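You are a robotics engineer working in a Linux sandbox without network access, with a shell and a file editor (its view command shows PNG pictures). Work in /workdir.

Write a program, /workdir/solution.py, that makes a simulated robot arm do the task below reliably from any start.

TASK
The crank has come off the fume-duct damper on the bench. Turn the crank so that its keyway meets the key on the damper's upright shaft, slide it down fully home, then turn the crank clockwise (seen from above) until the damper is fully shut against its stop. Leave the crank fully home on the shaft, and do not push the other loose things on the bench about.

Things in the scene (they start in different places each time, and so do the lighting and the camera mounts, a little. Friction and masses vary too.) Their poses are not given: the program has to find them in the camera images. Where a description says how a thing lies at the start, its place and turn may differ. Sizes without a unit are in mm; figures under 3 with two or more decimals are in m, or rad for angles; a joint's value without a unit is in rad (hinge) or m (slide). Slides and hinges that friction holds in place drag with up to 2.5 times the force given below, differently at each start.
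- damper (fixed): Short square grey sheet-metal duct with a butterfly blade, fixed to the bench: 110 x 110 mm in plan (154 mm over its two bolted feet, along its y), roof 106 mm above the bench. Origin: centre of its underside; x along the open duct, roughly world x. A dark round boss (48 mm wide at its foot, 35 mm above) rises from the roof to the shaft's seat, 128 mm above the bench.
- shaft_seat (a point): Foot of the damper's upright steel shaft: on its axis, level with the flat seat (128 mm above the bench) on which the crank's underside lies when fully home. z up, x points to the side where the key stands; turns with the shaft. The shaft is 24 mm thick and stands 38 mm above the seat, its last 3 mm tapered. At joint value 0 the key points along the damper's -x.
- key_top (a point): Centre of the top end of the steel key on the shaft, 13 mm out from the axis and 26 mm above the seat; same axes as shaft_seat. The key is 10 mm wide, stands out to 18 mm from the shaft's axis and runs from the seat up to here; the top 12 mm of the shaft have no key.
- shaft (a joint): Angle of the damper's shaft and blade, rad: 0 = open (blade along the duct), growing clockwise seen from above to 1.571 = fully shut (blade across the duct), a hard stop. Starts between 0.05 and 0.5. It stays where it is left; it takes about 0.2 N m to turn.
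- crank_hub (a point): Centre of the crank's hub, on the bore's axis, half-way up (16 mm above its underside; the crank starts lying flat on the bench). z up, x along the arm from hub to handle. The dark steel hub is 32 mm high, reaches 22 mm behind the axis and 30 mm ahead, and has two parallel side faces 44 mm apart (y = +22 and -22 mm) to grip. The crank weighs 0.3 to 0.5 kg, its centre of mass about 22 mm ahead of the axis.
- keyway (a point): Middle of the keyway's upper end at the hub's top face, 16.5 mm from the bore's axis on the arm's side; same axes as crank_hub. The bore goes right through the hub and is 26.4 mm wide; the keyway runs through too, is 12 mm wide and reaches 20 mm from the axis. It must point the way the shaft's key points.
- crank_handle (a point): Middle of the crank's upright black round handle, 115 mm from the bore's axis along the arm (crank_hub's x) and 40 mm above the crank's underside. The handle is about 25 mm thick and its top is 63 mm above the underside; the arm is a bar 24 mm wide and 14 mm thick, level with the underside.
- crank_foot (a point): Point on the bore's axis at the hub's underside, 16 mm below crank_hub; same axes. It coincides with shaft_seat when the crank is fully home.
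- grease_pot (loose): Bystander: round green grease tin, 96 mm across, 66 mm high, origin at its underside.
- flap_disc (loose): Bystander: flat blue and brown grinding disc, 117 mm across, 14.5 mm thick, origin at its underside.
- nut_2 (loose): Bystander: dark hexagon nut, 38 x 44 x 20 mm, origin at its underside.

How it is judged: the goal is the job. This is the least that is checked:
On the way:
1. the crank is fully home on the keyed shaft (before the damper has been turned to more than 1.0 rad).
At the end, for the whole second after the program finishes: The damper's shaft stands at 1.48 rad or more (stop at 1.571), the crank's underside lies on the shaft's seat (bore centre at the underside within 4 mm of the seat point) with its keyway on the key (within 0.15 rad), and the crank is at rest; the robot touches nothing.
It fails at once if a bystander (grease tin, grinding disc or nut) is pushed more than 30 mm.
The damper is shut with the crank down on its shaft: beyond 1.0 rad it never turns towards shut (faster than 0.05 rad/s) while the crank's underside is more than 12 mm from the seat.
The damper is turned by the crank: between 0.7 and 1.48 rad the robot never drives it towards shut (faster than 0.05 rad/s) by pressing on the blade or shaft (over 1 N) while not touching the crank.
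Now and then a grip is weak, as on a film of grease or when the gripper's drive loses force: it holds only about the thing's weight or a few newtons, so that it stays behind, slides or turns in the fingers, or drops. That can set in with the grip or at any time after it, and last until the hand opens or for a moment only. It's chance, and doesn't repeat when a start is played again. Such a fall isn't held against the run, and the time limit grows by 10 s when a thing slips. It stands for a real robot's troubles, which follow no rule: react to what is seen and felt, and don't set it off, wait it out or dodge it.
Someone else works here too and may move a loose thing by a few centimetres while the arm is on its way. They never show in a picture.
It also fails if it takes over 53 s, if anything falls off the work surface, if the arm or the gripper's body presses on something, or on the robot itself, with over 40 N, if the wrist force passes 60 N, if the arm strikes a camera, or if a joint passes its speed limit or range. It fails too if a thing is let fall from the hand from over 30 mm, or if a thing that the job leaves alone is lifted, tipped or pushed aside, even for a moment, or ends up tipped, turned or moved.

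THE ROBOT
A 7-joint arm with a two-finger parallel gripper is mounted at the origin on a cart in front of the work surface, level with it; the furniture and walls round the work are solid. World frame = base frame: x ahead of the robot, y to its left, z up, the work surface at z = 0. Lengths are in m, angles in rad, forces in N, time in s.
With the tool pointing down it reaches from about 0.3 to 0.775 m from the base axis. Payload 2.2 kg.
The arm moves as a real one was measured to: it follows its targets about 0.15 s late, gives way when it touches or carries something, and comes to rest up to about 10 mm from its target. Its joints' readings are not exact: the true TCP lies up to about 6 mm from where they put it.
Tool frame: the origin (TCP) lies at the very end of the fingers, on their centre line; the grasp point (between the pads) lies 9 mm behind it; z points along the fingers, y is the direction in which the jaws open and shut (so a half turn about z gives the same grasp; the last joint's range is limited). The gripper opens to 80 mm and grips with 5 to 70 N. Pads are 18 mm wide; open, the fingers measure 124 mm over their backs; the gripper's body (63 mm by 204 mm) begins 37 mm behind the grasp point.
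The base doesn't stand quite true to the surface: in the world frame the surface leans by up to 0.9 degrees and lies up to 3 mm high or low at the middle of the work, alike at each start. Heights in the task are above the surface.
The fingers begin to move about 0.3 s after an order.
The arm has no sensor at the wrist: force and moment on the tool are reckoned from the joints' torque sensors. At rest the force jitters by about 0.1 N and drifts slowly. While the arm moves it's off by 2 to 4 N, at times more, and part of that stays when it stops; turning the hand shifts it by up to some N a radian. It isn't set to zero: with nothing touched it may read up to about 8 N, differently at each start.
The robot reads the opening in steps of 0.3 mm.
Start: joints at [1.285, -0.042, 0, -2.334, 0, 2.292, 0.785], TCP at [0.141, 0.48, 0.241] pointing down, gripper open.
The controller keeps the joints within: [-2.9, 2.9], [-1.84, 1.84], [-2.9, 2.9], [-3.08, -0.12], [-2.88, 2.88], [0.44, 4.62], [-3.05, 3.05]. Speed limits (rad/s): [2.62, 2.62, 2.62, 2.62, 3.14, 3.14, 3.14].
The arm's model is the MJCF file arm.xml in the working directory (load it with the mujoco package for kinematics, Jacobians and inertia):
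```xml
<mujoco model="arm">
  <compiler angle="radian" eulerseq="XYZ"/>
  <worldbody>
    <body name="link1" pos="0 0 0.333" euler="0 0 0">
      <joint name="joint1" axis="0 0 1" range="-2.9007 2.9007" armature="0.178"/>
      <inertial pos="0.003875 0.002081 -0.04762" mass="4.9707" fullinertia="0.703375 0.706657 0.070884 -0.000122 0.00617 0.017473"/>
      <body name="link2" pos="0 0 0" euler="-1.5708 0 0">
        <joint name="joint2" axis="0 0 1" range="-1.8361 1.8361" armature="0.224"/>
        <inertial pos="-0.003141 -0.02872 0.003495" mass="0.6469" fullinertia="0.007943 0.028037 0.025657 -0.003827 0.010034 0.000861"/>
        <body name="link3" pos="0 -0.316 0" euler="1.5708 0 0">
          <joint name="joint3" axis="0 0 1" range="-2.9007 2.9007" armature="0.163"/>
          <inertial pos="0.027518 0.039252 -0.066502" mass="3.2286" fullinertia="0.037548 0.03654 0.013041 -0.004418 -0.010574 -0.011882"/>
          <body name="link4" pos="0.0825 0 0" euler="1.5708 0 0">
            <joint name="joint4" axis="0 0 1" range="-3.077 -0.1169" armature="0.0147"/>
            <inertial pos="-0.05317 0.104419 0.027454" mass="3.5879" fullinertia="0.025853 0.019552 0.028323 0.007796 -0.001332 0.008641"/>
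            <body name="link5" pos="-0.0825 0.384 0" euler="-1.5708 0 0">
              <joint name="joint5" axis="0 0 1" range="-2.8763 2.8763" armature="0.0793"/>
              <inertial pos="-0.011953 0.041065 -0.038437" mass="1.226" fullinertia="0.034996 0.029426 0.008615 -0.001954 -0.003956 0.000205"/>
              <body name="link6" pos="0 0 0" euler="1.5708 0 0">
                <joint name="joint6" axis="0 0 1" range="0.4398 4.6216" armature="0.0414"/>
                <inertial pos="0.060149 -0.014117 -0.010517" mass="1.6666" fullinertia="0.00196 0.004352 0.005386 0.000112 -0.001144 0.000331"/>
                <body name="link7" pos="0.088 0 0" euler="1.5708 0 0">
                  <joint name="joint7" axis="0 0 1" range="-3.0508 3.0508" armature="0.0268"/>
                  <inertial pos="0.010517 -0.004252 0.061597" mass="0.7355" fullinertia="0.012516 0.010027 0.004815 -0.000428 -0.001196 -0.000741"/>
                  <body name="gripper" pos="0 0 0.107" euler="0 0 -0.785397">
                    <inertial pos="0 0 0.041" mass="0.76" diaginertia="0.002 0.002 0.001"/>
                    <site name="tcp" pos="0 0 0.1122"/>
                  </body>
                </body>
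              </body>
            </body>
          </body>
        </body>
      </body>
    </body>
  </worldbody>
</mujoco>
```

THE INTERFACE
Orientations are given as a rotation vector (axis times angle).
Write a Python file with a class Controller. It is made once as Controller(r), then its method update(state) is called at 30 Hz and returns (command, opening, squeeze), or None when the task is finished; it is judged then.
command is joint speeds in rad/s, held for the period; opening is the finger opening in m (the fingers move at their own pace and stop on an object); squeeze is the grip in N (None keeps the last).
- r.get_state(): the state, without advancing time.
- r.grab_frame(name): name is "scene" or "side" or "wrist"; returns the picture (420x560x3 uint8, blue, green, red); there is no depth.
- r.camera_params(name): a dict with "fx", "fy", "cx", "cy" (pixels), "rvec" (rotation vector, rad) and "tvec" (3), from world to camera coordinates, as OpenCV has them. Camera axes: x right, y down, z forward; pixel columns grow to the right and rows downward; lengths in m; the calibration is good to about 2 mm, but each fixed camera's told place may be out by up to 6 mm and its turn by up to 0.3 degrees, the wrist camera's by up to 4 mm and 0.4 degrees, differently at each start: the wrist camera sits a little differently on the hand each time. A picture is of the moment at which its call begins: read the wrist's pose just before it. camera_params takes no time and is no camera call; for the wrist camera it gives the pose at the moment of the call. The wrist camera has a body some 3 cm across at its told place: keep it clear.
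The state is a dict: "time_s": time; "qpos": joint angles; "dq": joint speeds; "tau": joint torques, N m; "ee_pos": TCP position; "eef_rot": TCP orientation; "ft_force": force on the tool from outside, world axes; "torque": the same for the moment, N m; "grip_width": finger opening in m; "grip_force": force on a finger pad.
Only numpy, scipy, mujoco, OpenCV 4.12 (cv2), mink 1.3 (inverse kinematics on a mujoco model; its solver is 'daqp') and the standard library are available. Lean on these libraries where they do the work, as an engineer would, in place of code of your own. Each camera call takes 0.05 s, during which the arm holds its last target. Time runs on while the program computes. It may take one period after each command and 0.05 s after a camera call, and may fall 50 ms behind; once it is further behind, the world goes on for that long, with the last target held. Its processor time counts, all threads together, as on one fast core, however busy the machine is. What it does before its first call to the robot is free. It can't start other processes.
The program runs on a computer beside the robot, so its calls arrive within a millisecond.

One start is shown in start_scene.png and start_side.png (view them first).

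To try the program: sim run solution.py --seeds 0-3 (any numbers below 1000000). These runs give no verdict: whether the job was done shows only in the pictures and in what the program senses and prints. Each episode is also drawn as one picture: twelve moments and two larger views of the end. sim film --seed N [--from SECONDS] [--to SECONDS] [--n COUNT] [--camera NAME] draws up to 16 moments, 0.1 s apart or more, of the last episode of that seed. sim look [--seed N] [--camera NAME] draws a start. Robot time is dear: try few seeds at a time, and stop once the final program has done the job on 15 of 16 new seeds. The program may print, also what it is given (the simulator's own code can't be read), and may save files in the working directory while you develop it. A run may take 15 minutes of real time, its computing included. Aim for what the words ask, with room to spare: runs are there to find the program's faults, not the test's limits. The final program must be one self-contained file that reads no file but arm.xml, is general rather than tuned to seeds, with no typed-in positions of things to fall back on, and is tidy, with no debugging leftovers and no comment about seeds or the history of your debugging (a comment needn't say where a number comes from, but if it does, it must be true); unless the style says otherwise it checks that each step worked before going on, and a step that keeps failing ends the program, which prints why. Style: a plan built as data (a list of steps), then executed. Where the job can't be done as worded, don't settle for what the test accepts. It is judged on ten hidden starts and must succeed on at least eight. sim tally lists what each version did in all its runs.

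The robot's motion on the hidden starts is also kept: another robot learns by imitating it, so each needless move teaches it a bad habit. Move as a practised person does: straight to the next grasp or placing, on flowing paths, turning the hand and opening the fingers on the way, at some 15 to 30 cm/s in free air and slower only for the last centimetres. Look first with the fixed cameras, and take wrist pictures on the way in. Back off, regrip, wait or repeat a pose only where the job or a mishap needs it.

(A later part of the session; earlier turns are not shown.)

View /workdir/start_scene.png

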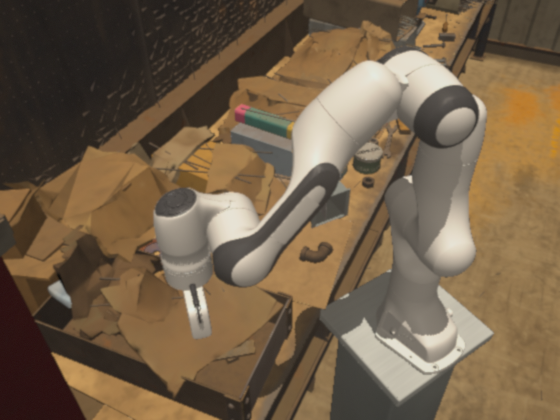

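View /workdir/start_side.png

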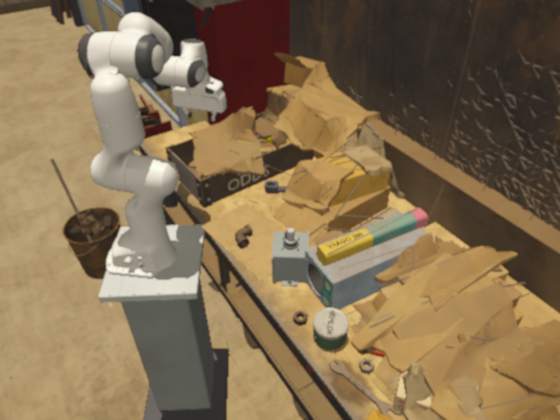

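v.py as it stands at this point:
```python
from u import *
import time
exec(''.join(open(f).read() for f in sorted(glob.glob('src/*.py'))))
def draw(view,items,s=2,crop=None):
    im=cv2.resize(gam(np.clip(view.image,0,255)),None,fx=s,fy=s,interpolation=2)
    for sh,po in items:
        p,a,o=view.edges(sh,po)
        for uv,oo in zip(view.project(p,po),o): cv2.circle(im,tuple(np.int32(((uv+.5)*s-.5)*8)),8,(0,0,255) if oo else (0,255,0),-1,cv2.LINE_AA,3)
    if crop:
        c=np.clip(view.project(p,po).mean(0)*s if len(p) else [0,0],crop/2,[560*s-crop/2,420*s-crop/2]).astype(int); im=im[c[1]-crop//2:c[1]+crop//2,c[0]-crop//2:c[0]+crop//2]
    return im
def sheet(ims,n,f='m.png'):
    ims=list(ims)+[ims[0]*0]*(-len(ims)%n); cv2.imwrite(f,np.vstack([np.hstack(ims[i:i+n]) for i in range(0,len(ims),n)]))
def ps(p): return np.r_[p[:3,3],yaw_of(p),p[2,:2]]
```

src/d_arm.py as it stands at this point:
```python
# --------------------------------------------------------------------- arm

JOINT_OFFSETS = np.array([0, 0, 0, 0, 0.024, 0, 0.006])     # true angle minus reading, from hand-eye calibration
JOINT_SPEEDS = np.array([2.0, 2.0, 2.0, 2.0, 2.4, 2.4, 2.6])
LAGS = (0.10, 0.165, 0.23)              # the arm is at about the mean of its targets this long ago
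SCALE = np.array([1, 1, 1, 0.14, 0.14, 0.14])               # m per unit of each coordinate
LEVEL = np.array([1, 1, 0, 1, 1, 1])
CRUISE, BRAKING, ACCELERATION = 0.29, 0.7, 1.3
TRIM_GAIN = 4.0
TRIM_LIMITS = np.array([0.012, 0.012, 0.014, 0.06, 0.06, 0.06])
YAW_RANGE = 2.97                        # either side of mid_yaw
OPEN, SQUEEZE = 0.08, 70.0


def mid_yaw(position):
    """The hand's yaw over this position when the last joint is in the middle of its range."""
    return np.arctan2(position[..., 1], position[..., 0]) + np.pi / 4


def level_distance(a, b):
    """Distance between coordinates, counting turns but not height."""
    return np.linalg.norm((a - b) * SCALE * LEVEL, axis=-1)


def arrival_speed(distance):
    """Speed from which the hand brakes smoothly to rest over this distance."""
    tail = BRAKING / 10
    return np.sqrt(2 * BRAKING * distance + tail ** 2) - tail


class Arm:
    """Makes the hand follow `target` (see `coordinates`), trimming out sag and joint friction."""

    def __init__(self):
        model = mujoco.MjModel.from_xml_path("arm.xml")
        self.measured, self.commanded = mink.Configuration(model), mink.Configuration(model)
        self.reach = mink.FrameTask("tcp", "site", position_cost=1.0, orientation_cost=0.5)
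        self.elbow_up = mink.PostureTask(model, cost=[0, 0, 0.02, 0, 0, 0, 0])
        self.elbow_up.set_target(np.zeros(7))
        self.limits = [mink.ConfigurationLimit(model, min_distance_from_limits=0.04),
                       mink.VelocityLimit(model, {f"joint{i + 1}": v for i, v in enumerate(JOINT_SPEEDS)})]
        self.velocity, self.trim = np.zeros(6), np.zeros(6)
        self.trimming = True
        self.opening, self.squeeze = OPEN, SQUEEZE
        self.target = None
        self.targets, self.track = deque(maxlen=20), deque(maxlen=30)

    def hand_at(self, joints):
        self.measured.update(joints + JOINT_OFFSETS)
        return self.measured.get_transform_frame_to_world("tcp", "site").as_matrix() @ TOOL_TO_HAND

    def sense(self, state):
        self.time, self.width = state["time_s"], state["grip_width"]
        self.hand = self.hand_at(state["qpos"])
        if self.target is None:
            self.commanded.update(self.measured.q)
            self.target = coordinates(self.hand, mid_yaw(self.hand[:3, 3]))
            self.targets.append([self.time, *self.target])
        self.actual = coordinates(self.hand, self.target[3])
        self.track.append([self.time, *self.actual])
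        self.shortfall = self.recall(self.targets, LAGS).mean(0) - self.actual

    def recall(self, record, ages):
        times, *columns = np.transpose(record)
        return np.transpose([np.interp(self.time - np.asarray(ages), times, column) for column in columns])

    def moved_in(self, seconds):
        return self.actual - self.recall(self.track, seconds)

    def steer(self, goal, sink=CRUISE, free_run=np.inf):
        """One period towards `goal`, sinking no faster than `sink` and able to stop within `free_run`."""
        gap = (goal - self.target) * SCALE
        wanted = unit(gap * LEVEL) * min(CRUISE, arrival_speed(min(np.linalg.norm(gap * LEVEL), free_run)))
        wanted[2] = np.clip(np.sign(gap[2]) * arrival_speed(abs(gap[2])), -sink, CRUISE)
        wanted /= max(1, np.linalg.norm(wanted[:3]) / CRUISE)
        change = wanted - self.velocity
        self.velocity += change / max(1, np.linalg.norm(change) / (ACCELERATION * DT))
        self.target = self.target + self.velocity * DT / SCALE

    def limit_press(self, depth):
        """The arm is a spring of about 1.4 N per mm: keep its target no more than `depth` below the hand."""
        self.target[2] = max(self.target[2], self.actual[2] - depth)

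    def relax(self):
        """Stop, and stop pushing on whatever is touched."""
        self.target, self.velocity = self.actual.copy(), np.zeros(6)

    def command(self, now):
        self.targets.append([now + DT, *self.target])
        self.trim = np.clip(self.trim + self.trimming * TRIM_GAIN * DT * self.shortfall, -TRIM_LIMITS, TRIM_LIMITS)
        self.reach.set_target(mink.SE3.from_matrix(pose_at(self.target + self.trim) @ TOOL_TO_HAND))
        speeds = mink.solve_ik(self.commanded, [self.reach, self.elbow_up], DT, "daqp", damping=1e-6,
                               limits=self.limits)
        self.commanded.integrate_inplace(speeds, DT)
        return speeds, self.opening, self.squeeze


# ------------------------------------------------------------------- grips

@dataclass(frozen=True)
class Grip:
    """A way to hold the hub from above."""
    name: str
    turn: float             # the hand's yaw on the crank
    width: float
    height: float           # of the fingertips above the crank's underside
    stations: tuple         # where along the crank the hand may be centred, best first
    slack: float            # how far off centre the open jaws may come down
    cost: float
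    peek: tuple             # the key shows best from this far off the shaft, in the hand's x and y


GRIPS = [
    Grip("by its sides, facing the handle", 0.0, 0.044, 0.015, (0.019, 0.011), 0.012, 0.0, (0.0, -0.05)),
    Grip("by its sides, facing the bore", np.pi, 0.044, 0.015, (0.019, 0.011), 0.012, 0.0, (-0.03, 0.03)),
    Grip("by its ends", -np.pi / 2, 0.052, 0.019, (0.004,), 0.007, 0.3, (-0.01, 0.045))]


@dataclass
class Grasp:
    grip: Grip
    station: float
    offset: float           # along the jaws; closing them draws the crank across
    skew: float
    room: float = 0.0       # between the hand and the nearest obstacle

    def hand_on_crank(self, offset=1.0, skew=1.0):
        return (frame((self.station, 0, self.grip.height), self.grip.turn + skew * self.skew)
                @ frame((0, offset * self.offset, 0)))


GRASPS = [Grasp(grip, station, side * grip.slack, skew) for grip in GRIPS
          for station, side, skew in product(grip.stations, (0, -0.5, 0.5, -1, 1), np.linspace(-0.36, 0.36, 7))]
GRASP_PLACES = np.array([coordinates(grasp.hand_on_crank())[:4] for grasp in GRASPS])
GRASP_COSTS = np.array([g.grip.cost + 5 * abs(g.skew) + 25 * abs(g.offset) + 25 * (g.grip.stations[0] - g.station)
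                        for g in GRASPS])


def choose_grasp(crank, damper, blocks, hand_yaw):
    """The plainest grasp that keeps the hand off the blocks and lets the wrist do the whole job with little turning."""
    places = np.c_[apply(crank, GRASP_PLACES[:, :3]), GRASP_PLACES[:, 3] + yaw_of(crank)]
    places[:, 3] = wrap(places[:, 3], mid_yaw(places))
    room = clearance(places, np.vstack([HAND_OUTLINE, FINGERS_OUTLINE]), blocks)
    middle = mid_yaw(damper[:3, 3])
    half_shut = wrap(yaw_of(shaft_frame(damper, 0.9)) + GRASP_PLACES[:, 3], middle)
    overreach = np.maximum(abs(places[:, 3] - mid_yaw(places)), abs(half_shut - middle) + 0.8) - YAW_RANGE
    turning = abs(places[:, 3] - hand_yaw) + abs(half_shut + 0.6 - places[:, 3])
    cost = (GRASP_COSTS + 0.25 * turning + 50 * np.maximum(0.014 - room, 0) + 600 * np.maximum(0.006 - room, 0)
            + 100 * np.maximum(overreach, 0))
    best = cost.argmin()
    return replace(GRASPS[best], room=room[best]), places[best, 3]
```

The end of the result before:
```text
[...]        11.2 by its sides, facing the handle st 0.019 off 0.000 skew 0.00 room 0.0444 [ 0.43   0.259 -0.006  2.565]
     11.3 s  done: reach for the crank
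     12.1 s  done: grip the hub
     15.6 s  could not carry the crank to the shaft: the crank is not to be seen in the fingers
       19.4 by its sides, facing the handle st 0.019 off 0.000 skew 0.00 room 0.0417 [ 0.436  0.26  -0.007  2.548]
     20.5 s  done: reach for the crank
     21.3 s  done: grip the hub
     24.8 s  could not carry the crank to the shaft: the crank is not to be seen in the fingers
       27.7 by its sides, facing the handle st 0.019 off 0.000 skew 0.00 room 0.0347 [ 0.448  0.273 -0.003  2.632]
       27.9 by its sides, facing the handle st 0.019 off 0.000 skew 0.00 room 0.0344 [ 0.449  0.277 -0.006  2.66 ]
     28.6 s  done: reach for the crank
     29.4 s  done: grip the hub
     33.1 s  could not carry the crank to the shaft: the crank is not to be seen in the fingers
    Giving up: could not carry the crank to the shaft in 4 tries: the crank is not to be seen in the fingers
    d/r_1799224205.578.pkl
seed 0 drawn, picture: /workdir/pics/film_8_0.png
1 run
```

```bash
cd /workdir; cat > show.py <<'E'
from v import *
import sys
def load(k): return pickle.load(open(sorted(glob.glob('d/r_*'))[int(k)],'rb'))
def pics(k,t0,t1,n=16,f='m.png',pr=True):
    log,fr,fits=load(k);ims=[]
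    idx=[i for i,x in enumerate(fr) if t0<=x[1]['time_s']<=t1]
    if len(idx)>n: idx=[idx[int(j)] for j in np.linspace(0,len(idx)-1,n)]
    for i in idx:
        v=View(fr[i][3],fr[i][2]);im=gam(fr[i][3]).copy();last={}
        for g in fits:
            if g['n']==i:
                if pr:print(i,'%.2f'%fr[i][1]['time_s'],g['shape'],ps(g['pose']),'%.2f'%g['support'],g['count'])
                if g['shape'] not in last or g['support']>last[g['shape']]['support']:last[g['shape']]=g
        txt='%.2f'%fr[i][1]['time_s']
        for nm,g in last.items():
            v.from_world=g['cam'];v.in_the_way=[(globals()[a],b) for a,b in g['way']]
            p,a,o=v.edges(globals()[nm],g['pose'])
            for uv in v.project(p,g['pose']): cv2.circle(im,tuple(np.int32(uv*8)),7,(0,0,255) if nm=='CRANK' else (0,200,0),-1,cv2.LINE_AA,3)
            txt+=' %s %.2f'%(nm[0],g['support'])
        cv2.putText(im,txt,(4,20),0,.7,(255,0,0),2);ims.append(im)
    sheet(ims,4,f)
def trace(k,t0,t1,e=2):
    log,fr,fits=load(k)
    for l in [l for l in log if t0<=l['st']['time_s']<=t1][::e]:
        s=l['st'];x=''
        if l['held'] is not None:
            c=inv(l['damper'])@pose_at(l['actual'])@l['held'];x='seat %s a %.3f key %.2f'%((c[:3,3]*1e3).round(1),wrap(np.pi-yaw_of(c)),l['key'])
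        print('%.2f %-8s'%(s['time_s'],l['ph'][:8]),l['actual'][:4].round(3),'sh',(l['short']*1e3).round().astype(int),'F',s['ft_force'].round().astype(int),'Mz %.2f w %.1f g %.0f'%(s['torque'][2],s['grip_width']*1e3,s['grip_force']),x)
if __name__=='__main__':
    a=sys.argv
    if a[1]=='p': pics(a[2],float(a[3]),float(a[4]),*map(int,a[5:]))
    else: trace(a[2],float(a[3]),float(a[4]),*map(int,a[5:]))
E
python show.py p -1 1 7.4 20; python show.py t -1 0 7.4 3
```

View /workdir/m.png

```text
2 1.14 CRANK [ 0.4159  0.2586 -0.0052  2.4017 -0.0102  0.0128] 0.18 281
2 1.14 CRANK [ 0.4156  0.2537 -0.0059 -0.3408  0.0045 -0.0137] 0.32 225
3 1.43 CRANK [ 0.4197  0.2535 -0.0053  2.3871 -0.0086  0.0128] 0.26 332
3 1.43 CRANK [ 0.4267  0.2547 -0.0058  2.5686 -0.0124  0.0127] 0.64 285
4 1.71 CRANK [ 0.4271  0.2546 -0.006   2.5653 -0.01    0.0139] 0.73 241
5 1.99 CRANK [ 0.4273  0.2551 -0.0054  2.5704 -0.0102  0.0142] 0.76 258
6 2.27 CRANK [ 0.4276  0.2555 -0.0054  2.5734 -0.0121  0.0103] 0.79 258
7 2.56 CRANK [ 0.4277  0.2555 -0.0054  2.5662 -0.024   0.0074] 0.78 268
8 2.84 CRANK [ 0.4276  0.2556 -0.0057  2.5642 -0.0216  0.0049] 0.77 213
9 3.83 CRANK [ 0.4291  0.2565 -0.0061  2.5665 -0.0353  0.0158] 0.66 154
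10 4.21 CRANK [ 0.4342  0.2599  0.004   2.5607 -0.0483 -0.0018] 0.66 155
11 4.59 CRANK [ 0.435   0.2605  0.1187  2.5545 -0.0498  0.0033] 0.69 156
12 4.97 CRANK [ 0.42    0.2497  0.1877  2.5525 -0.0462  0.016 ] 0.69 156
13 5.33 CRANK [ 0.4358  0.2154  0.2036  2.5533 -0.0423  0.0229] 0.67 156
14 5.71 CRANK [ 0.442   0.1185  0.214   2.58   -0.0271  0.0183] 0.64 154
15 5.99 CRANK [ 0.4418  0.0533  0.2144  2.5961 -0.0183  0.0054] 0.64 154
16 6.21 CRANK [ 0.4463  0.001   0.2147  2.5987 -0.0191 -0.0008] 0.58 154
16 6.21 DAMPER [ 0.4407 -0.1242  0.1289 -0.2953  0.0038 -0.0191] 0.89 344
17 6.42 CRANK [ 0.4512 -0.0348  0.2168  2.5997 -0.024  -0.0056] 0.59 154
17 6.42 DAMPER [ 0.4407 -0.1241  0.1287 -0.2942  0.0048 -0.02  ] 0.85 376
18 6.64 CRANK [ 0.4642 -0.0585  0.2161  2.552  -0.0254 -0.0056] 0.60 154
18 6.64 DAMPER [ 0.4407 -0.1242  0.1285 -0.297   0.0047 -0.0193] 0.83 379
19 6.86 CRANK [ 0.471  -0.0801  0.2098  2.4853 -0.0169  0.0019] 0.58 154
19 6.86 DAMPER [ 0.4406 -0.1241  0.1285 -0.2974  0.0033 -0.0177] 0.78 345
20 7.08 CRANK [ 0.4571 -0.1064  0.2003  2.4232  0.004   0.0164] 0.55 154
20 7.08 DAMPER [ 0.4407 -0.1239  0.1288 -0.2933  0.0025 -0.0169] 0.77 226
21 7.29 CRANK [ 0.4419 -0.1158  0.1882  2.3962  0.0259  0.0313] 0.53 156
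21 7.29 CRANK [ 0.442  -0.1159  0.1877  2.3963  0.0309  0.0364] 0.53 156
0.00 survey   [0.138 0.48  0.241 1.263] sh [0 0 0 0 0 0] F [ 1  1 -2] Mz -0.09 w 80.6 g 0 
0.26 reach    [0.138 0.48  0.241 1.263] sh [0 0 0 0 0 0] F [ 1  1 -2] Mz -0.09 w 80.6 g 0 
0.36 reach    [0.139 0.479 0.24  1.264] sh [1 0 0 4 1 0] F [ 1  2 -1] Mz -0.10 w 80.6 g 0 
0.46 reach    [0.144 0.475 0.237 1.284] sh [ 2 -1  1 11  7 -3] F [-3  2 -2] Mz -0.01 w 80.6 g 0 
0.56 reach    [0.161 0.462 0.231 1.336] sh [ 0 -1  4 22 19 -9] F [-2  3 -3] Mz -0.09 w 80.0 g 0 
0.66 reach    [0.185 0.445 0.226 1.407] sh [ -6   1   6  35  27 -16] F [-1  2 -3] Mz -0.09 w 80.0 g 0 
0.76 reach    [0.21  0.428 0.225 1.493] sh [-10   1   5  38  22 -19] F [-1  1 -4] Mz -0.04 w 80.0 g 0 
0.86 reach    [0.228 0.411 0.227 1.589] sh [ -9   1   2  30  11 -17] F [ 0  0 -3] Mz -0.01 w 80.0 g 0 
1.01 reach    [0.248 0.388 0.229 1.724] sh [  0   1  -4  18  -7 -11] F [-2  1 -2] Mz -0.07 w 80.0 g 0 
1.11 reach    [0.258 0.376 0.226 1.806] sh [  5   1  -5   0 -12  -4] F [-4  2 -3] Mz -0.08 w 80.0 g 0 
1.26 reach    [0.282 0.351 0.215 1.931] sh [  7   3  -4  -6 -16   5] F [-2  0 -2] Mz -0.02 w 80.0 g 0 
1.36 reach    [0.298 0.337 0.21  1.995] sh [  7   5  -5  -3 -18   8] F [-5  1 -2] Mz -0.09 w 80.0 g 0 
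1.51 reach    [0.326 0.315 0.199 2.112] sh [  5   5  -4  -8 -16  13] F [-4  0 -2] Mz -0.02 w 80.0 g 0 
1.61 reach    [0.342 0.303 0.189 2.172] sh [  4   5  -2   0 -13  10] F [-5 -1 -3] Mz -0.07 w 80.0 g 0 
1.71 reach    [0.356 0.294 0.177 2.25 ] sh [ 3  3 -2 -6 -9 10] F [-6 -1 -1] Mz -0.08 w 80.0 g 0 
1.86 reach    [0.376 0.284 0.148 2.366] sh [ 4  1 -1  3 -1  3] F [-6 -2 -3] Mz -0.14 w 80.0 g 0 
1.96 reach    [0.387 0.28  0.128 2.428] sh [ 2 -1  2 -2  5 -1] F [-7 -1 -2] Mz -0.15 w 80.0 g 0 
2.11 reach    [0.4   0.274 0.1   2.507] sh [ 0 -3  4 -8  8 -4] F [-6 -2 -4] Mz -0.14 w 80.0 g 0 
2.21 reach    [0.406 0.272 0.084 2.539] sh [ -1  -3   3 -10  10  -5] F [-9 -1 -2] Mz -0.25 w 80.0 g 0 
2.36 reach    [0.41  0.269 0.062 2.571] sh [ -1  -2   1 -16   8  -3] F [-7 -3 -4] Mz -0.15 w 80.0 g 0 
2.46 reach    [0.411 0.268 0.051 2.58 ] sh [  0  -2   1 -16   6  -2] F [-7 -2 -3] Mz -0.16 w 80.0 g 0 
2.56 reach    [0.411 0.268 0.042 2.584] sh [  0  -2   0 -15   4   0] F [-6 -3 -2] Mz -0.13 w 80.0 g 0 
2.71 reach    [0.412 0.267 0.031 2.583] sh [  0  -1  -2 -11   2   2] F [-7 -3 -3] Mz -0.15 w 80.0 g 0 
2.81 reach    [0.412 0.267 0.025 2.582] sh [ -1  -1  -2 -12   2   3] F [-7 -3 -3] Mz -0.15 w 80.0 g 0 
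2.96 reach    [0.412 0.266 0.017 2.58 ] sh [ -1   0  -2 -13   1   3] F [-7 -2 -2] Mz -0.13 w 80.0 g 0 
3.06 grip     [0.413 0.266 0.013 2.58 ] sh [ -1   0  -1 -14   1   3] F [-5 -2 -3] Mz -0.11 w 80.0 g 0 
3.16 grip     [0.413 0.266 0.011 2.58 ] sh [ -1   0   0 -15   1   3] F [-6 -3 -3] Mz -0.08 w 80.0 g 0 
3.26 grip     [0.413 0.266 0.01  2.581] sh [ -1   0   0 -16   1   2] F [-6 -3 -2] Mz -0.12 w 80.0 g 0 
3.36 grip     [0.413 0.266 0.009 2.58 ] sh [ -1   0   0 -16   1   2] F [-7 -3 -2] Mz -0.11 w 78.9 g 0 
3.46 grip     [0.413 0.266 0.009 2.577] sh [ -1   0   0 -12   1   2] F [-8 -3 -1] Mz -0.16 w 70.7 g 0 
3.56 grip     [0.413 0.267 0.009 2.572] sh [-1  0  0 -8  1  2] F [-8 -2 -2] Mz -0.18 w 61.1 g 0 
3.66 grip     [0.413 0.267 0.009 2.568] sh [-1  0  0 -4  1  2] F [-7 -3 -3] Mz -0.15 w 50.9 g 0 
3.76 grip     [0.413 0.267 0.009 2.567] sh [-1  0  0 -3  1  2] F [-8 -2 -2] Mz -0.12 w 43.6 g 70 
3.91 carry    [0.413 0.267 0.009 2.567] sh [-1  0  0 -2  1  2] F [-7 -3 -2] Mz -0.14 w 43.6 g 70 seat [-104.6  363.  -127.6] a 0.316 key 0.28
4.01 carry    [0.413 0.267 0.009 2.566] sh [-1  0  0 -2  1  2] F [-8 -3 -2] Mz -0.15 w 43.6 g 70 seat [-104.6  363.  -127.6] a 0.316 key 0.28
4.11 carry    [0.413 0.267 0.01  2.565] sh [-2 -1  6 -1 -1  3] F [-8 -3 -7] Mz -0.14 w 43.6 g 70 seat [-104.1  363.6 -126.9] a 0.318 key 0.28
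4.21 carry    [0.418 0.27  0.019 2.563] sh [ -6  -4  14   1 -10  15] F [-7 -2 -9] Mz -0.14 w 43.6 g 70 seat [-100.5  367.5 -117.4] a 0.322 key 0.28
4.36 carry    [0.426 0.275 0.058 2.56 ] sh [-14  -9  13   4 -18  28] F [-6 -2 -7] Mz -0.13 w 43.6 g 70 seat [-93.7 374.2 -77.9] a 0.325 key 0.28
4.46 carry    [0.425 0.275 0.089 2.559] sh [-14  -9   3   5 -15  23] F [-6 -2 -6] Mz -0.10 w 43.6 g 70 seat [-94.3 373.1 -47.5] a 0.327 key 0.28
4.56 carry    [0.421 0.272 0.122 2.558] sh [-9 -6 -5  6 -8 11] F [-6 -2 -7] Mz -0.15 w 43.6 g 70 seat [-98.  368.6 -14.5] a 0.327 key 0.28
4.71 carry    [0.412 0.266 0.171 2.556] sh [  0   0 -12   8   0  -1] F [-6 -3 -2] Mz -0.13 w 43.6 g 70 seat [-104.9  359.6   34.3] a 0.329 key 0.28
4.81 carry    [0.407 0.262 0.189 2.555] sh [  5   4 -13   9   2  -4] F [-8 -3 -4] Mz -0.17 w 43.6 g 70 seat [-108.8  354.4   53.1] a 0.330 key 0.28
4.91 carry    [0.404 0.26  0.199 2.555] sh [ 7  6 -8  9  4 -7] F [-7 -3 -5] Mz -0.17 w 43.6 g 70 seat [-110.9  351.7   62.6] a 0.331 key 0.28
5.06 carry    [0.405 0.259 0.206 2.553] sh [ 7  4  6 11  4 -6] F [-7 -2 -6] Mz -0.13 w 43.6 g 70 seat [-109.7  350.9   69.6] a 0.332 key 0.28
5.16 carry    [0.408 0.255 0.21  2.552] sh [ 4  2 11 14  4 -6] F [-9 -1 -6] Mz -0.19 w 43.6 g 70 seat [-105.5  347.6   73.3] a 0.333 key 0.28
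5.26 carry    [0.414 0.242 0.214 2.554] sh [ 0  0 11 13  7 -8] F [-8 -1 -5] Mz -0.15 w 43.6 g 70 seat [-96.6 336.3  77.7] a 0.330 key 0.28
5.41 carry    [0.427 0.2   0.223 2.56 ] sh [ -9   4   4  13  10 -11] F [-6 -3 -5] Mz -0.16 w 43.6 g 70 seat [-73.6 298.5  85.7] a 0.326 key 0.28
5.51 carry    [0.43  0.173 0.227 2.563] sh [-10   8   0  13   9 -10] F [-6 -4 -6] Mz -0.16 w 43.6 g 70 seat [-63.3 273.4  89.5] a 0.323 key 0.28
5.61 carry    [0.429 0.152 0.229 2.573] sh [ -6   6  -1   6   7 -10] F [-7 -1 -5] Mz -0.19 w 43.6 g 70 seat [-59.5 253.1  90.7] a 0.313 key 0.28
5.71 carry    [0.426 0.128 0.229 2.583] sh [  0   3  -1   0   6 -11] F [-6 -2 -5] Mz -0.10 w 43.6 g 70 seat [-56.1 229.8  90.5] a 0.302 key 0.28
5.86 carry    [0.425 0.09  0.229 2.591] sh [  5   1  -1  -2   2 -10] F [-6 -4 -5] Mz -0.11 w 43.6 g 70 seat [-47.7 192.3  89.8] a 0.295 key 0.28
5.96 carry    [0.425 0.07  0.229 2.596] sh [ 7  0 -2 -5 -1 -8] F [-8 -2 -4] Mz -0.10 w 43.6 g 70 seat [-42.1 173.6  89.9] a 0.289 key 0.28
6.11 carry    [0.429 0.032 0.229 2.601] sh [ 7 -1 -2 -4 -3 -3] F [-7 -4 -5] Mz -0.16 w 43.6 g 70 seat [-28.4 138.   89.5] a 0.284 key 0.28
6.21 carry    [0.43  0.01  0.229 2.602] sh [ 8  0 -2 -2 -4  1] F [-7 -4 -6] Mz -0.07 w 43.6 g 70 seat [-30.7 119.7  88.3] a 0.248 key 0.41
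6.36 carry    [ 0.433 -0.017  0.231  2.604] sh [ 8 -1 -4 -1 -6 10] F [-7 -4 -5] Mz -0.11 w 43.6 g 70 seat [-20.   94.3  89.4] a 0.245 key 0.41
6.51 carry    [ 0.44  -0.036  0.232  2.583] sh [ 6 -3 -4 -4 -7 16] F [-8 -3 -5] Mz -0.16 w 43.6 g 70 seat [-8.2 78.2 90.2] a 0.267 key 0.43
6.61 carry    [ 0.446 -0.046  0.231  2.562] sh [  3  -4  -3 -21  -6  19] F [-8 -2 -5] Mz -0.13 w 43.6 g 70 seat [ 1.1 70.  89.4] a 0.288 key 0.43
6.76 carry    [ 0.455 -0.059  0.228  2.516] sh [ -2  -3   1 -33  -6  16] F [-8 -2 -5] Mz -0.20 w 43.6 g 70 seat [12.8 58.9 85.7] a 0.331 key 0.44
6.86 carry    [ 0.456 -0.069  0.224  2.488] sh [ -5  -3   4 -32  -7  10] F [-6  0 -5] Mz -0.18 w 43.6 g 70 seat [16.4 49.5 82.1] a 0.359 key 0.44
7.01 carry    [ 0.448 -0.088  0.218  2.442] sh [ -6   0   4  -8 -11  -5] F [-7 -3 -6] Mz -0.06 w 43.6 g 70 seat [13.4 28.  75.3] a 0.404 key 0.44
7.16 carry    [ 0.437 -0.1    0.21   2.412] sh [ -2   0   2  10 -15 -23] F [-6 -2 -4] Mz -0.03 w 43.6 g 70 seat [ 5.6 13.1 66.7] a 0.440 key 0.43
7.26 carry    [ 0.43  -0.103  0.205  2.401] sh [  1  -2   0  14 -18 -34] F [-6 -2 -6] Mz -0.06 w 43.6 g 70 seat [-0.2  7.9 61.2] a 0.450 key 0.43
```

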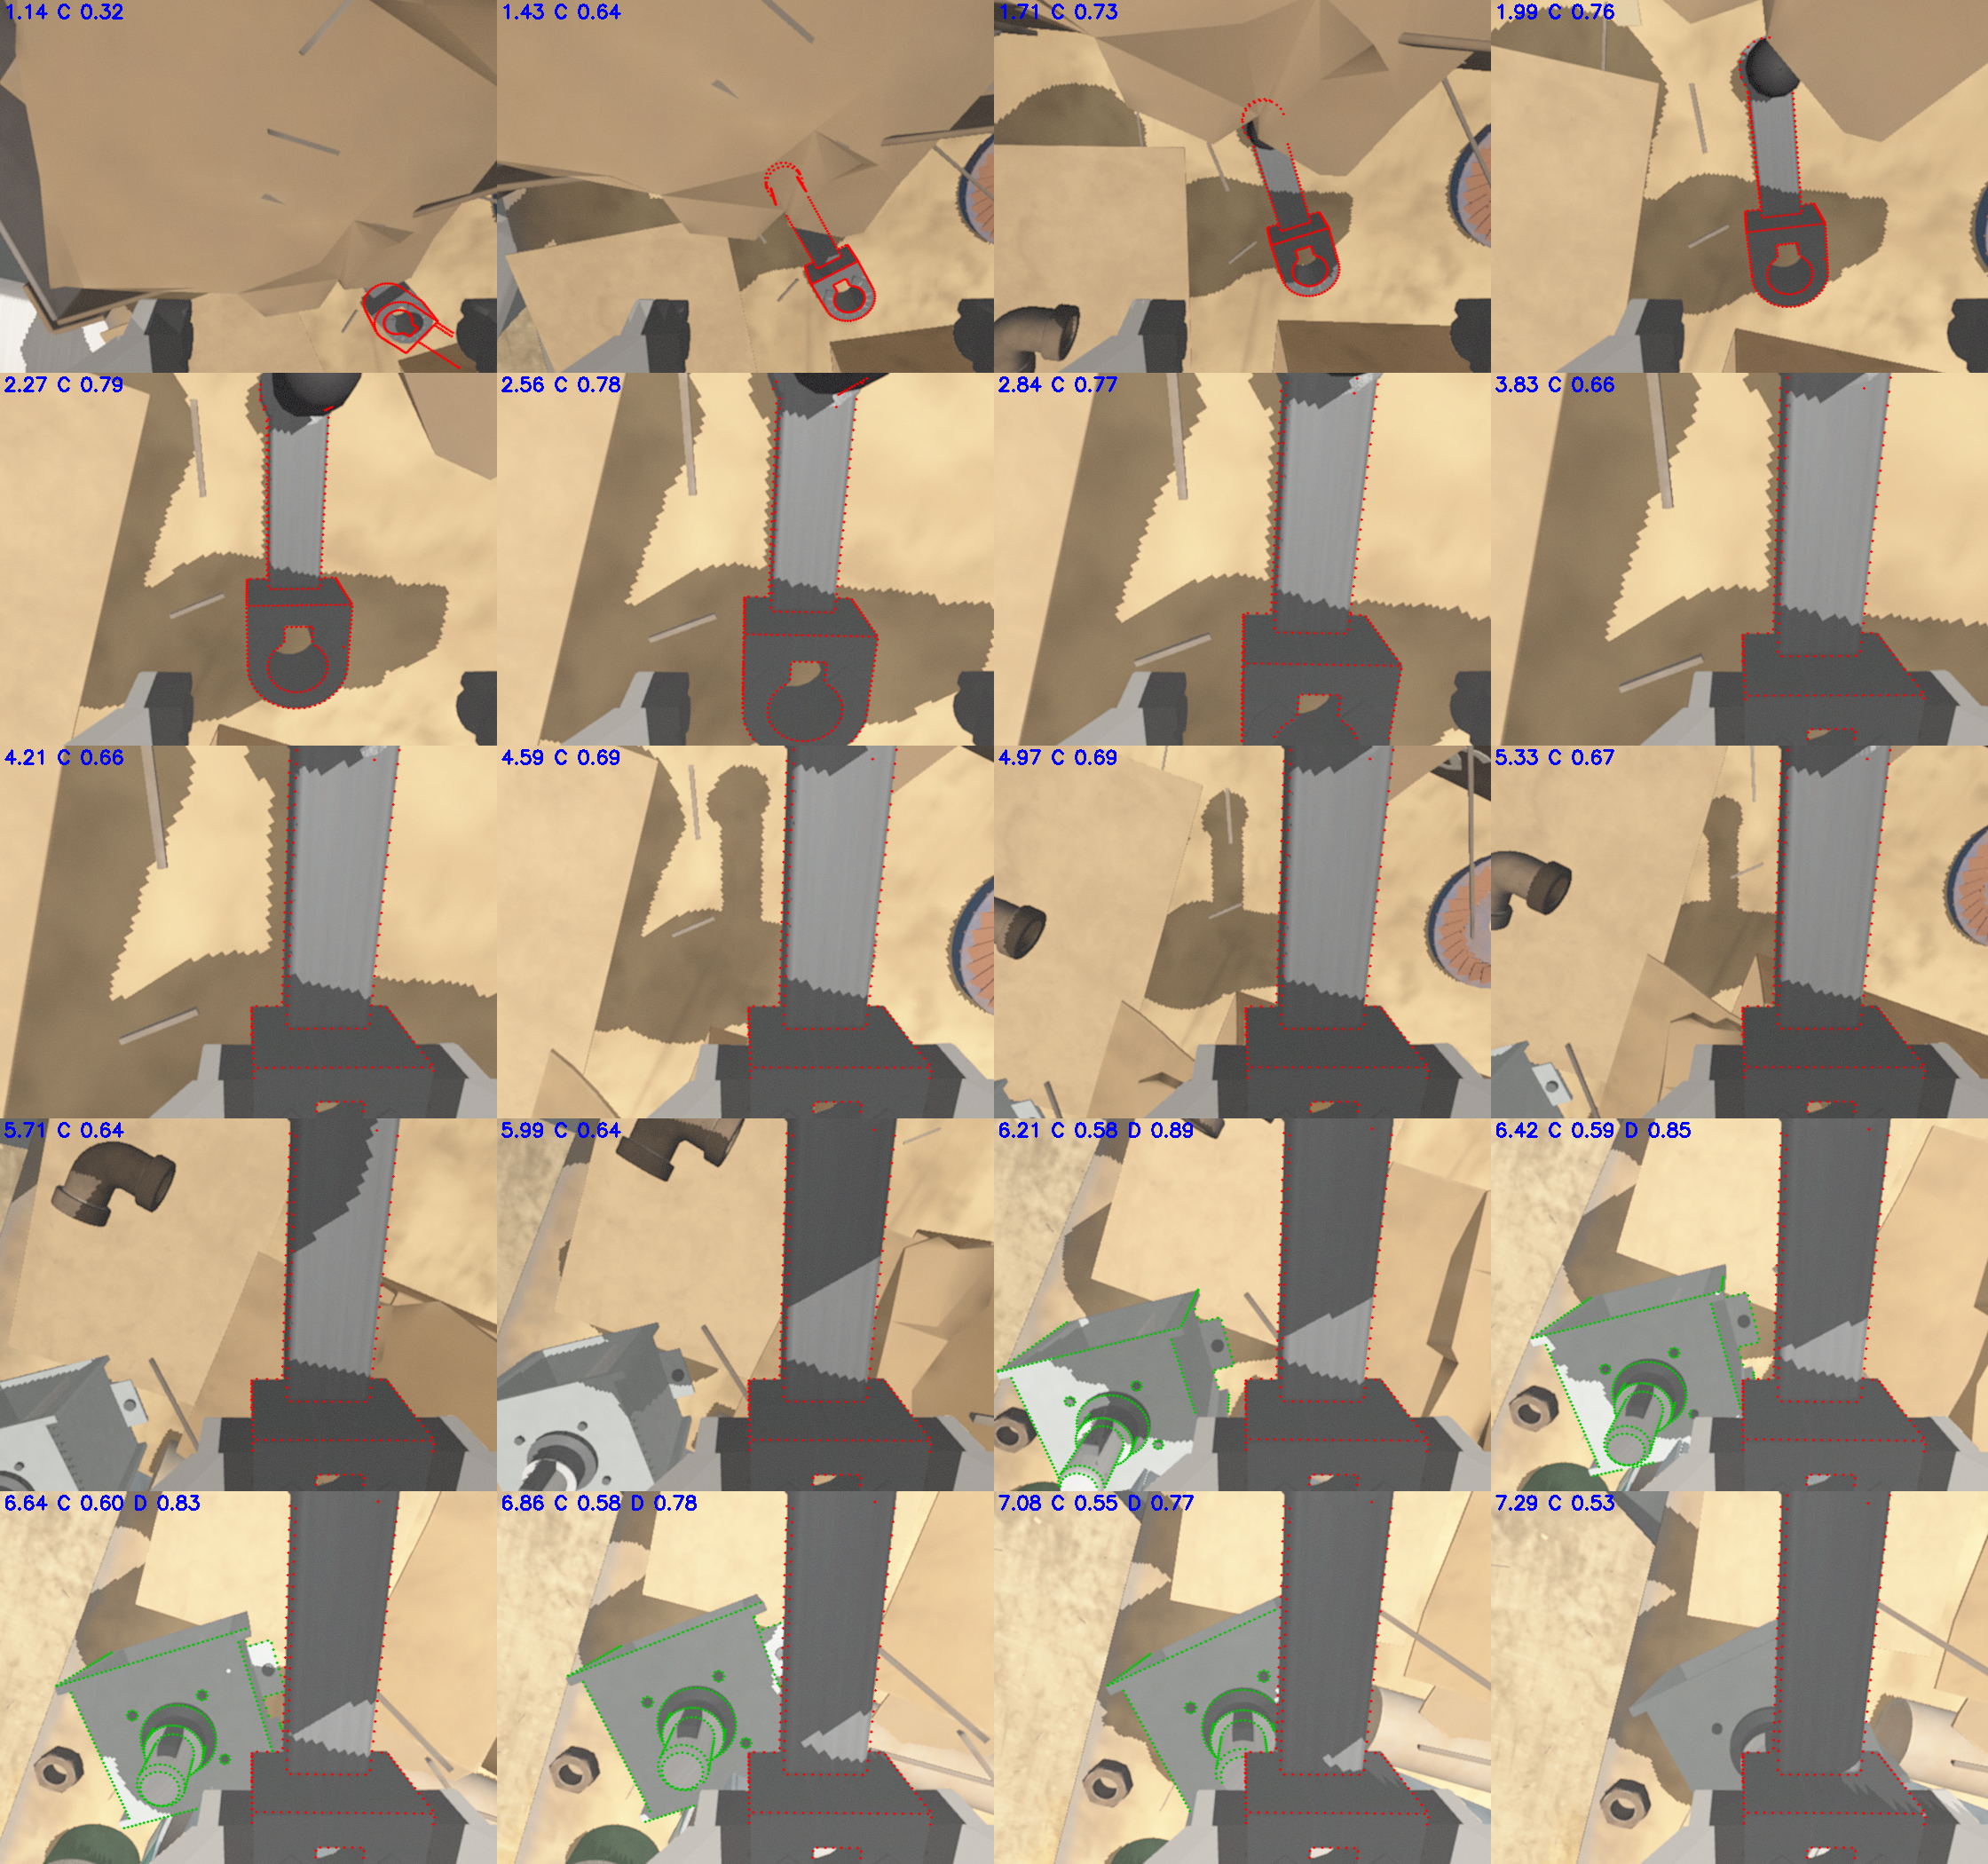

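```bash
cd /workdir; cat > sid.py <<'E'
from v import *
from scipy.optimize import least_squares
m=mujoco.MjModel.from_xml_path('arm.xml');m.opt.gravity[:]=0;m.opt.timestep=.0025;d=mujoco.MjData(m)
sets=[]
log=P1[0][0];t=np.array([l[0]['time_s'] for l in log]);sets.append((t,np.array([l[0]['qpos'] for l in log]),np.array([l[2] for l in log])))
log=pickle.load(open(sorted(glob.glob('d/r_*'))[0],'rb'))[0];log=[l for l in log if l['st']['time_s']<3.5]
q0=np.array([1.2849,-.0425,0,-2.3359,0,2.2921,.7854]);sets.append((np.array([l['st']['time_s'] for l in log]),np.array([l['st']['qpos'] for l in log]),q0+np.cumsum([l['cmd'][0] for l in log],0)*DT))
log=pickle.load(open(glob.glob('d/p2*')[0],'rb'))[0];log=[l for l in log if 10.5<l[0]['time_s']<14];sets.append((np.array([l[0]['time_s'] for l in log]),np.array([l[0]['qpos'] for l in log]),np.array([l[2] for l in log])))
J=np.zeros((6,7))
def sim(x,t,Q,C):
    Kq,Kd,fr=x[:7],x[7:14],x[14:21];Kx=np.repeat(x[21:23],3);Dx=np.repeat(x[23:25],3);dl=x[25]
    tt=np.arange(t[0],t[-1],.0025);ts=np.r_[t[1:]-DT,t[-1]];kn=np.ravel(np.c_[ts,ts+DT-1e-5]);va=np.stack([np.r_[C[:1],C[:-1]],C],1).reshape(-1,7)
    U=np.stack([np.interp(tt-dl,kn,va[:,i]) for i in range(7)],1)
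    mujoco.mj_resetData(m,d);d.qpos[:]=Q[0];m.dof_frictionloss[:]=fr;m.dof_damping[:]=Kd;m.dof_solimp[:,:2]=.999;o=[]
    for u in U:
        mujoco.mj_step1(m,d);mujoco.mj_jac(m,d,J[:3],J[3:],d.xpos[-1],m.nbody-1);e=u-d.qpos
        d.qfrc_applied[:]=Kq*e+J.T@(Kx*(J@e)-Dx*(J@d.qvel))+d.qfrc_bias;o.append(d.qpos.copy());mujoco.mj_step2(m,d)
    o=np.array(o);return np.stack([np.interp(t,tt,o[:,i]) for i in range(7)],1)
x0=np.array([40,30,50,25,35,25,10,4,6,5,5,3,2,1,.7,1,.6,1,.3,.8,.38,750,15,37,2,.03])
def res(y): return np.r_[np.concatenate([(sim(x0*np.exp(y),*s)-s[1])[15:].ravel() for s in sets])*1e3,y*8]
print(res(0*x0).std())
s=least_squares(res,0*x0,diff_step=None,jac=lambda y:(lambda r:np.stack([(res(y+.02*e)-r)/.02 for e in np.eye(len(y))],1))(res(y)),max_nfev=10)
x=x0*np.exp(s.x);print(x[:7],x[7:14],x[14:21],x[21:],sep='\n');
for st in sets:print((sim(x,*st)-st[1])[15:].std(0)*1e3)
np.save('d/dyn.npy',x)
fr=pickle.load(open(sorted(glob.glob('d/r_*'))[0],'rb'))[1];cv2.imwrite('o.png',cv2.resize(gam(fr[11][3][:,240:540]),None,fx=3,fy=3,interpolation=2))
E
OMP_NUM_THREADS=1 python sid.py
```

View /workdir/o.png

```text
14.031927862568496
[38.4184 13.5352 57.3783 17.6992 25.013  43.      8.1255]
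[5.5592 4.0726 7.8608 6.9849 3.4534 3.9112 0.9782]
[0.8721 1.4284 0.8236 0.7922 0.7236 1.274  0.3334]
[933.8411  13.9091  37.199    1.635    0.0743]
[0.6891 2.8862 0.5161 2.2011 0.0423 2.0045 0.7914]
[0.908  1.7945 0.37   1.8085 0.2903 1.0176 0.9755]
[0.6263 3.2789 0.5699 2.0997 0.0274 2.6843 0.5163]
```

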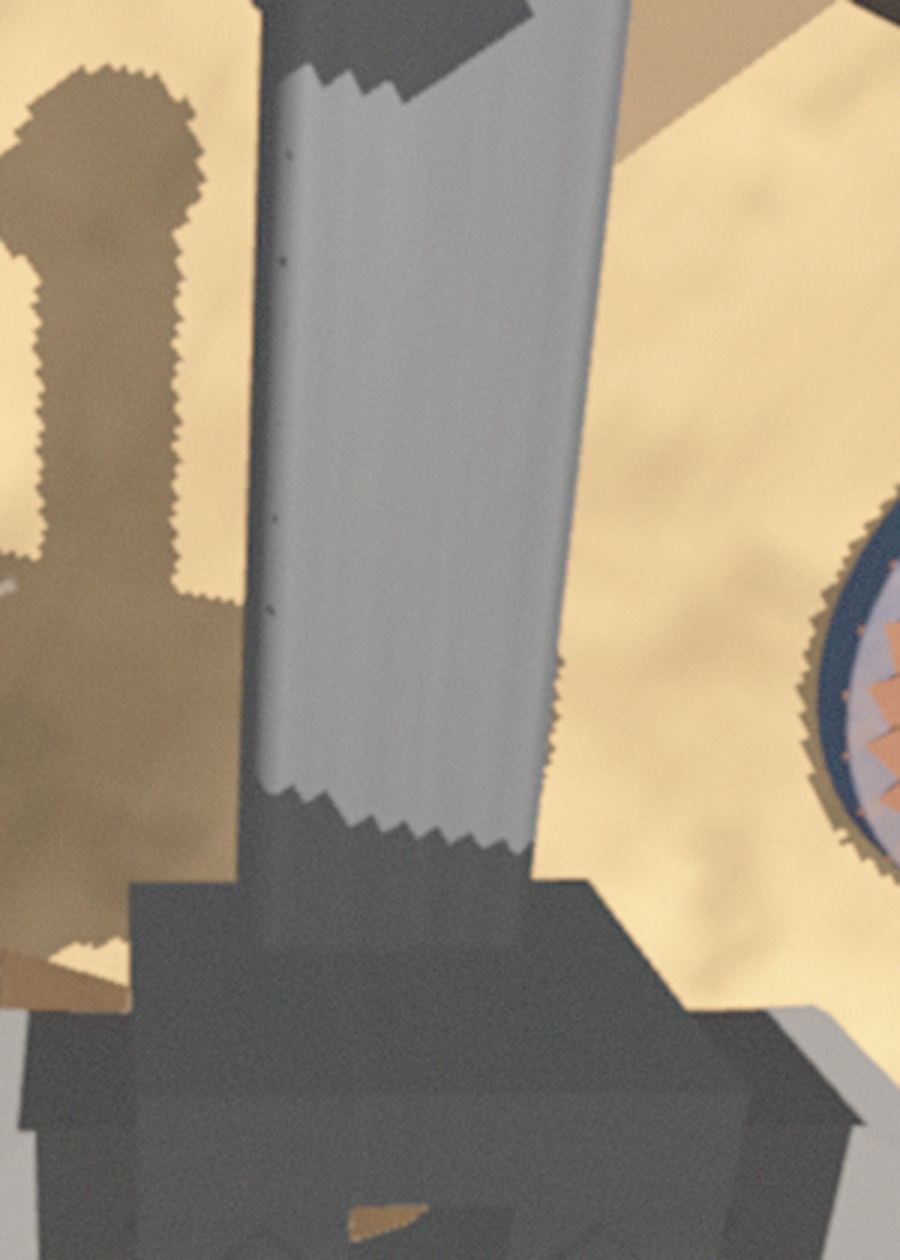

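```bash
cd /workdir; python - <<'E'
s=open('src/d_arm.py').read()
s=s.replace('''SCALE = np''','''# The arm's springs, dampers and friction, fitted to logged motion: per joint, and at the wrist (shift, turn).
JOINT_SPRINGS, WRIST_SPRINGS = np.diag([38.4, 13.5, 57.4, 17.7, 25, 43, 8.1]), np.diag([934] * 3 + [13.9] * 3)
JOINT_DAMPERS, WRIST_DAMPERS = np.diag([5.6, 4.1, 7.9, 7, 3.5, 3.9, 1]), np.diag([37] * 3 + [1.6] * 3)
JOINT_FRICTION = np.array([0.87, 1.43, 0.82, 0.79, 0.72, 1.27, 0.33])
EVEN_LAG = 0.09
SCALE = np''')
s=s.replace("        self.trimming = True\n","        self.trimming = True\n        self.pace, self.drag, self.lead = np.zeros(7), np.zeros(7), np.zeros(7)\n")
a=s.index("    def command(self");b=s.index("# ------------------------------------------------------------------- grips")
s=s[:a]+'''    def lead_for(self, speeds):
        """How far ahead of the path each joint's target must run to beat friction and to lag like all the others."""
        self.pace += 0.35 * (speeds - self.pace)
        self.drag = np.clip(self.drag + self.pace * DT / DRAG, -1, 1)
        wrist = self.commanded.get_frame_jacobian("link7", "body")
        springs = JOINT_SPRINGS + wrist.T @ WRIST_SPRINGS @ wrist
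        dampers = JOINT_DAMPERS + wrist.T @ WRIST_DAMPERS @ wrist
        return np.linalg.solve(springs, dampers @ self.pace + FR * JOINT_FRICTION * self.drag) - EVEN_LAG * self.pace

    def command(self, now):
        self.targets.append([now + DT, *self.target])
        gain = self.trimming * TRIM_GAIN / (1 + (np.linalg.norm(self.moved_in(0.1) * SCALE) / VS) ** 2)
        self.trim = np.clip(self.trim + gain * DT * self.shortfall, -TRIM_LIMITS, TRIM_LIMITS)
        self.reach.set_target(mink.SE3.from_matrix(pose_at(self.target + self.trim) @ TOOL_TO_HAND))
        speeds = mink.solve_ik(self.commanded, [self.reach, self.elbow_up], DT, "daqp", damping=1e-6,
                               limits=self.limits)
        self.commanded.integrate_inplace(speeds, DT)
        change = 0.6 * (self.lead_for(speeds) - self.lead)
        self.lead += change
        return speeds + change / DT, self.opening, self.squeeze


DRAG,FR,VS=.004,.8,.012
'''+s[b:]
open('src/d_arm.py','w').write(s)
E
cat > sur.py <<'E'
from v import *
import v as V
x=np.load('d/dyn.npy');m=mujoco.MjModel.from_xml_path('arm.xml');m.opt.gravity[:]=0;m.opt.timestep=1/360;J=np.zeros((6,7))
Kq=x[:7];m.dof_frictionloss[:]=x[14:21];m.dof_damping[:]=x[7:14];m.dof_solimp[:,:2]=.999;Kx=np.repeat(x[21:23],3);Dx=np.repeat(x[23:25],3)
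def run(verbose=False):
    d=mujoco.MjData(m);d.qpos[:]=[1.285,-.042,0,-2.334,0,2.292,.785];u=d.qpos.copy();buf=deque([u.copy()]*27,maxlen=27);a=Arm();W=[0]
    def adv(vel,n):
        for _ in range(n):
            u[:]+=vel/360;buf.append(u.copy());mujoco.mj_step1(m,d);mujoco.mj_jac(m,d,J[:3],J[3:],d.xpos[-1],m.nbody-1);e=buf[0]-d.qpos
            d.qfrc_applied[:]=Kq*e+J.T@(Kx*(J@e)-Dx*(J@d.qvel))+d.qfrc_bias-J[2]*W[0];mujoco.mj_step2(m,d)
    out=[];jerk=[];pv=0
    for g,T,w,sk in [((.42,.27,.15,2.5),2,0,1),((.42,.27,.01,2.5),1.5,0,0),((.42,.27,.22,2.5),1,4,1),((.40,-.04,.22,1.3),1.7,4,1),((.44,-.08,.19,1.35),.9,4,1),((.44,-.08,.15,1.35),1,4,2)]:
        g=np.array([*g,0,0]);W[0]=w;E=[];S=[]
        for i in range(int(T/DT)):
            a.sense(dict(time_s=d.time,grip_width=.08,qpos=d.qpos.copy()))
            if i%7==6: adv(0,18)
            a.steer(g,[.04+2.2*(a.target[2]-g[2]),.29,.045][sk]);c=a.command(d.time)[0];adv(c,12);E.append(a.actual-g);S.append(a.shortfall);jerk.append(c-pv);pv=c
        E=np.array(E);S=np.array(S)
        if verbose:print((abs(S).max(0)*1e3).round(1),(E[-1]*1e3).round(1),(abs(E[8:,:2]).max(0)*1e3).round(1))
        out.append([np.sqrt((S[:,:3]**2).mean())*1e3,np.linalg.norm(E[-1,:2])*1e3,abs(E[-1,3:]).max()*1e3])
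    return np.mean(out,0),np.std(jerk)
if __name__=='__main__':
  base=dict(DRAG=.004,FR=.8,VS=.012,TRIM_GAIN=4.,EVEN_LAG=.09,LAGS=(.1,.165,.23))
  print(run(True))
  for k,vs in dict(DRAG=(.0015,.01),FR=(0,.5,1),VS=(.005,.03),TRIM_GAIN=(0,1.5,2.5),EVEN_LAG=(.06,.12),LAGS=((.09,.15,.21),(.12,.18,.24),(.14,.18,.22))).items():
    for val in vs:
        V.__dict__.update({**base,k:val});print(k,val,run())
E
OMP_NUM_THREADS=1 python sur.py
```

```text
[2.2 2.2 3.2 8.4 7.2 9.7] [-1.4  0.4 -0.2 -9.8  1.9 -1.2] [273.6 203.6]
[4.8 3.4 6.9 3.7 2.9 3.8] [-0.6 -0.2  0.3  1.  -0.8  0.6] [4.8 3.4]
[ 6.9  4.8 13.7  1.  11.6 17.2] [ -1.7  -1.5 -18.1  -0.1   2.1  -4.7] [6.9 4.8]
[ 1.6  2.5  2.4  5.4 10.3 18.8] [ 1.6  4.6  0.2 16.9  5.7  1.9] [ 19.8 294.7]
[ 4.2  1.6  8.9  7.8  5.7 34.7] [ 2.2 -0.2 -4.1 -2.2  0.9 -1.7] [28.7 29.3]
[ 4.1  0.7  6.4  1.5  2.5 12.3] [ 0.  -0.1  2.6  0.3 -0.2  0.4] [4.1 0.7]
(array([2.4275, 1.9324, 5.8484]), np.float64(0.0421342832454625))
DRAG 0.0015 (array([2.3107, 1.6447, 6.3314]), np.float64(0.049953674465255))
DRAG 0.01 (array([2.6197, 2.4706, 6.9219]), np.float64(0.03776610093338323))
FR 0 (array([ 2.6215,  1.4772, 11.5055]), np.float64(0.030003130926308262))
FR 0.5 (array([2.3118, 1.558 , 8.3143]), np.float64(0.035073523341351436))
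FR 1 (array([2.8039, 2.4603, 6.1959]), np.float64(0.047138887686411474))
VS 0.005 (array([2.432 , 2.6395, 8.1598]), np.float64(0.039785366169593245))
VS 0.03 (array([2.7277, 1.8386, 8.9083]), np.float64(0.04296387914725445))
TRIM_GAIN 0 (array([2.8153, 2.3796, 8.0103]), np.float64(0.039427208583936654))
TRIM_GAIN 1.5 (array([2.4421, 2.6371, 8.1455]), np.float64(0.040523610560432535))
TRIM_GAIN 2.5 (array([2.3736, 2.4277, 7.1309]), np.float64(0.04134311583150562))
EVEN_LAG 0.06 (array([3.2052, 3.1324, 9.2678]), np.float64(0.04558362519774712))
EVEN_LAG 0.12 (array([3.6243, 1.9008, 3.9649]), np.float64(0.038786939768731016))
LAGS (0.09, 0.15, 0.21) (array([2.9794, 1.7218, 3.9639]), np.float64(0.04171952413667936))
LAGS (0.12, 0.18, 0.24) (array([2.243 , 2.345 , 7.9874]), np.float64(0.041776573410953116))
LAGS (0.14, 0.18, 0.22) (array([2.2124, 2.3156, 7.9148]), np.float64(0.0414558480133591))
```

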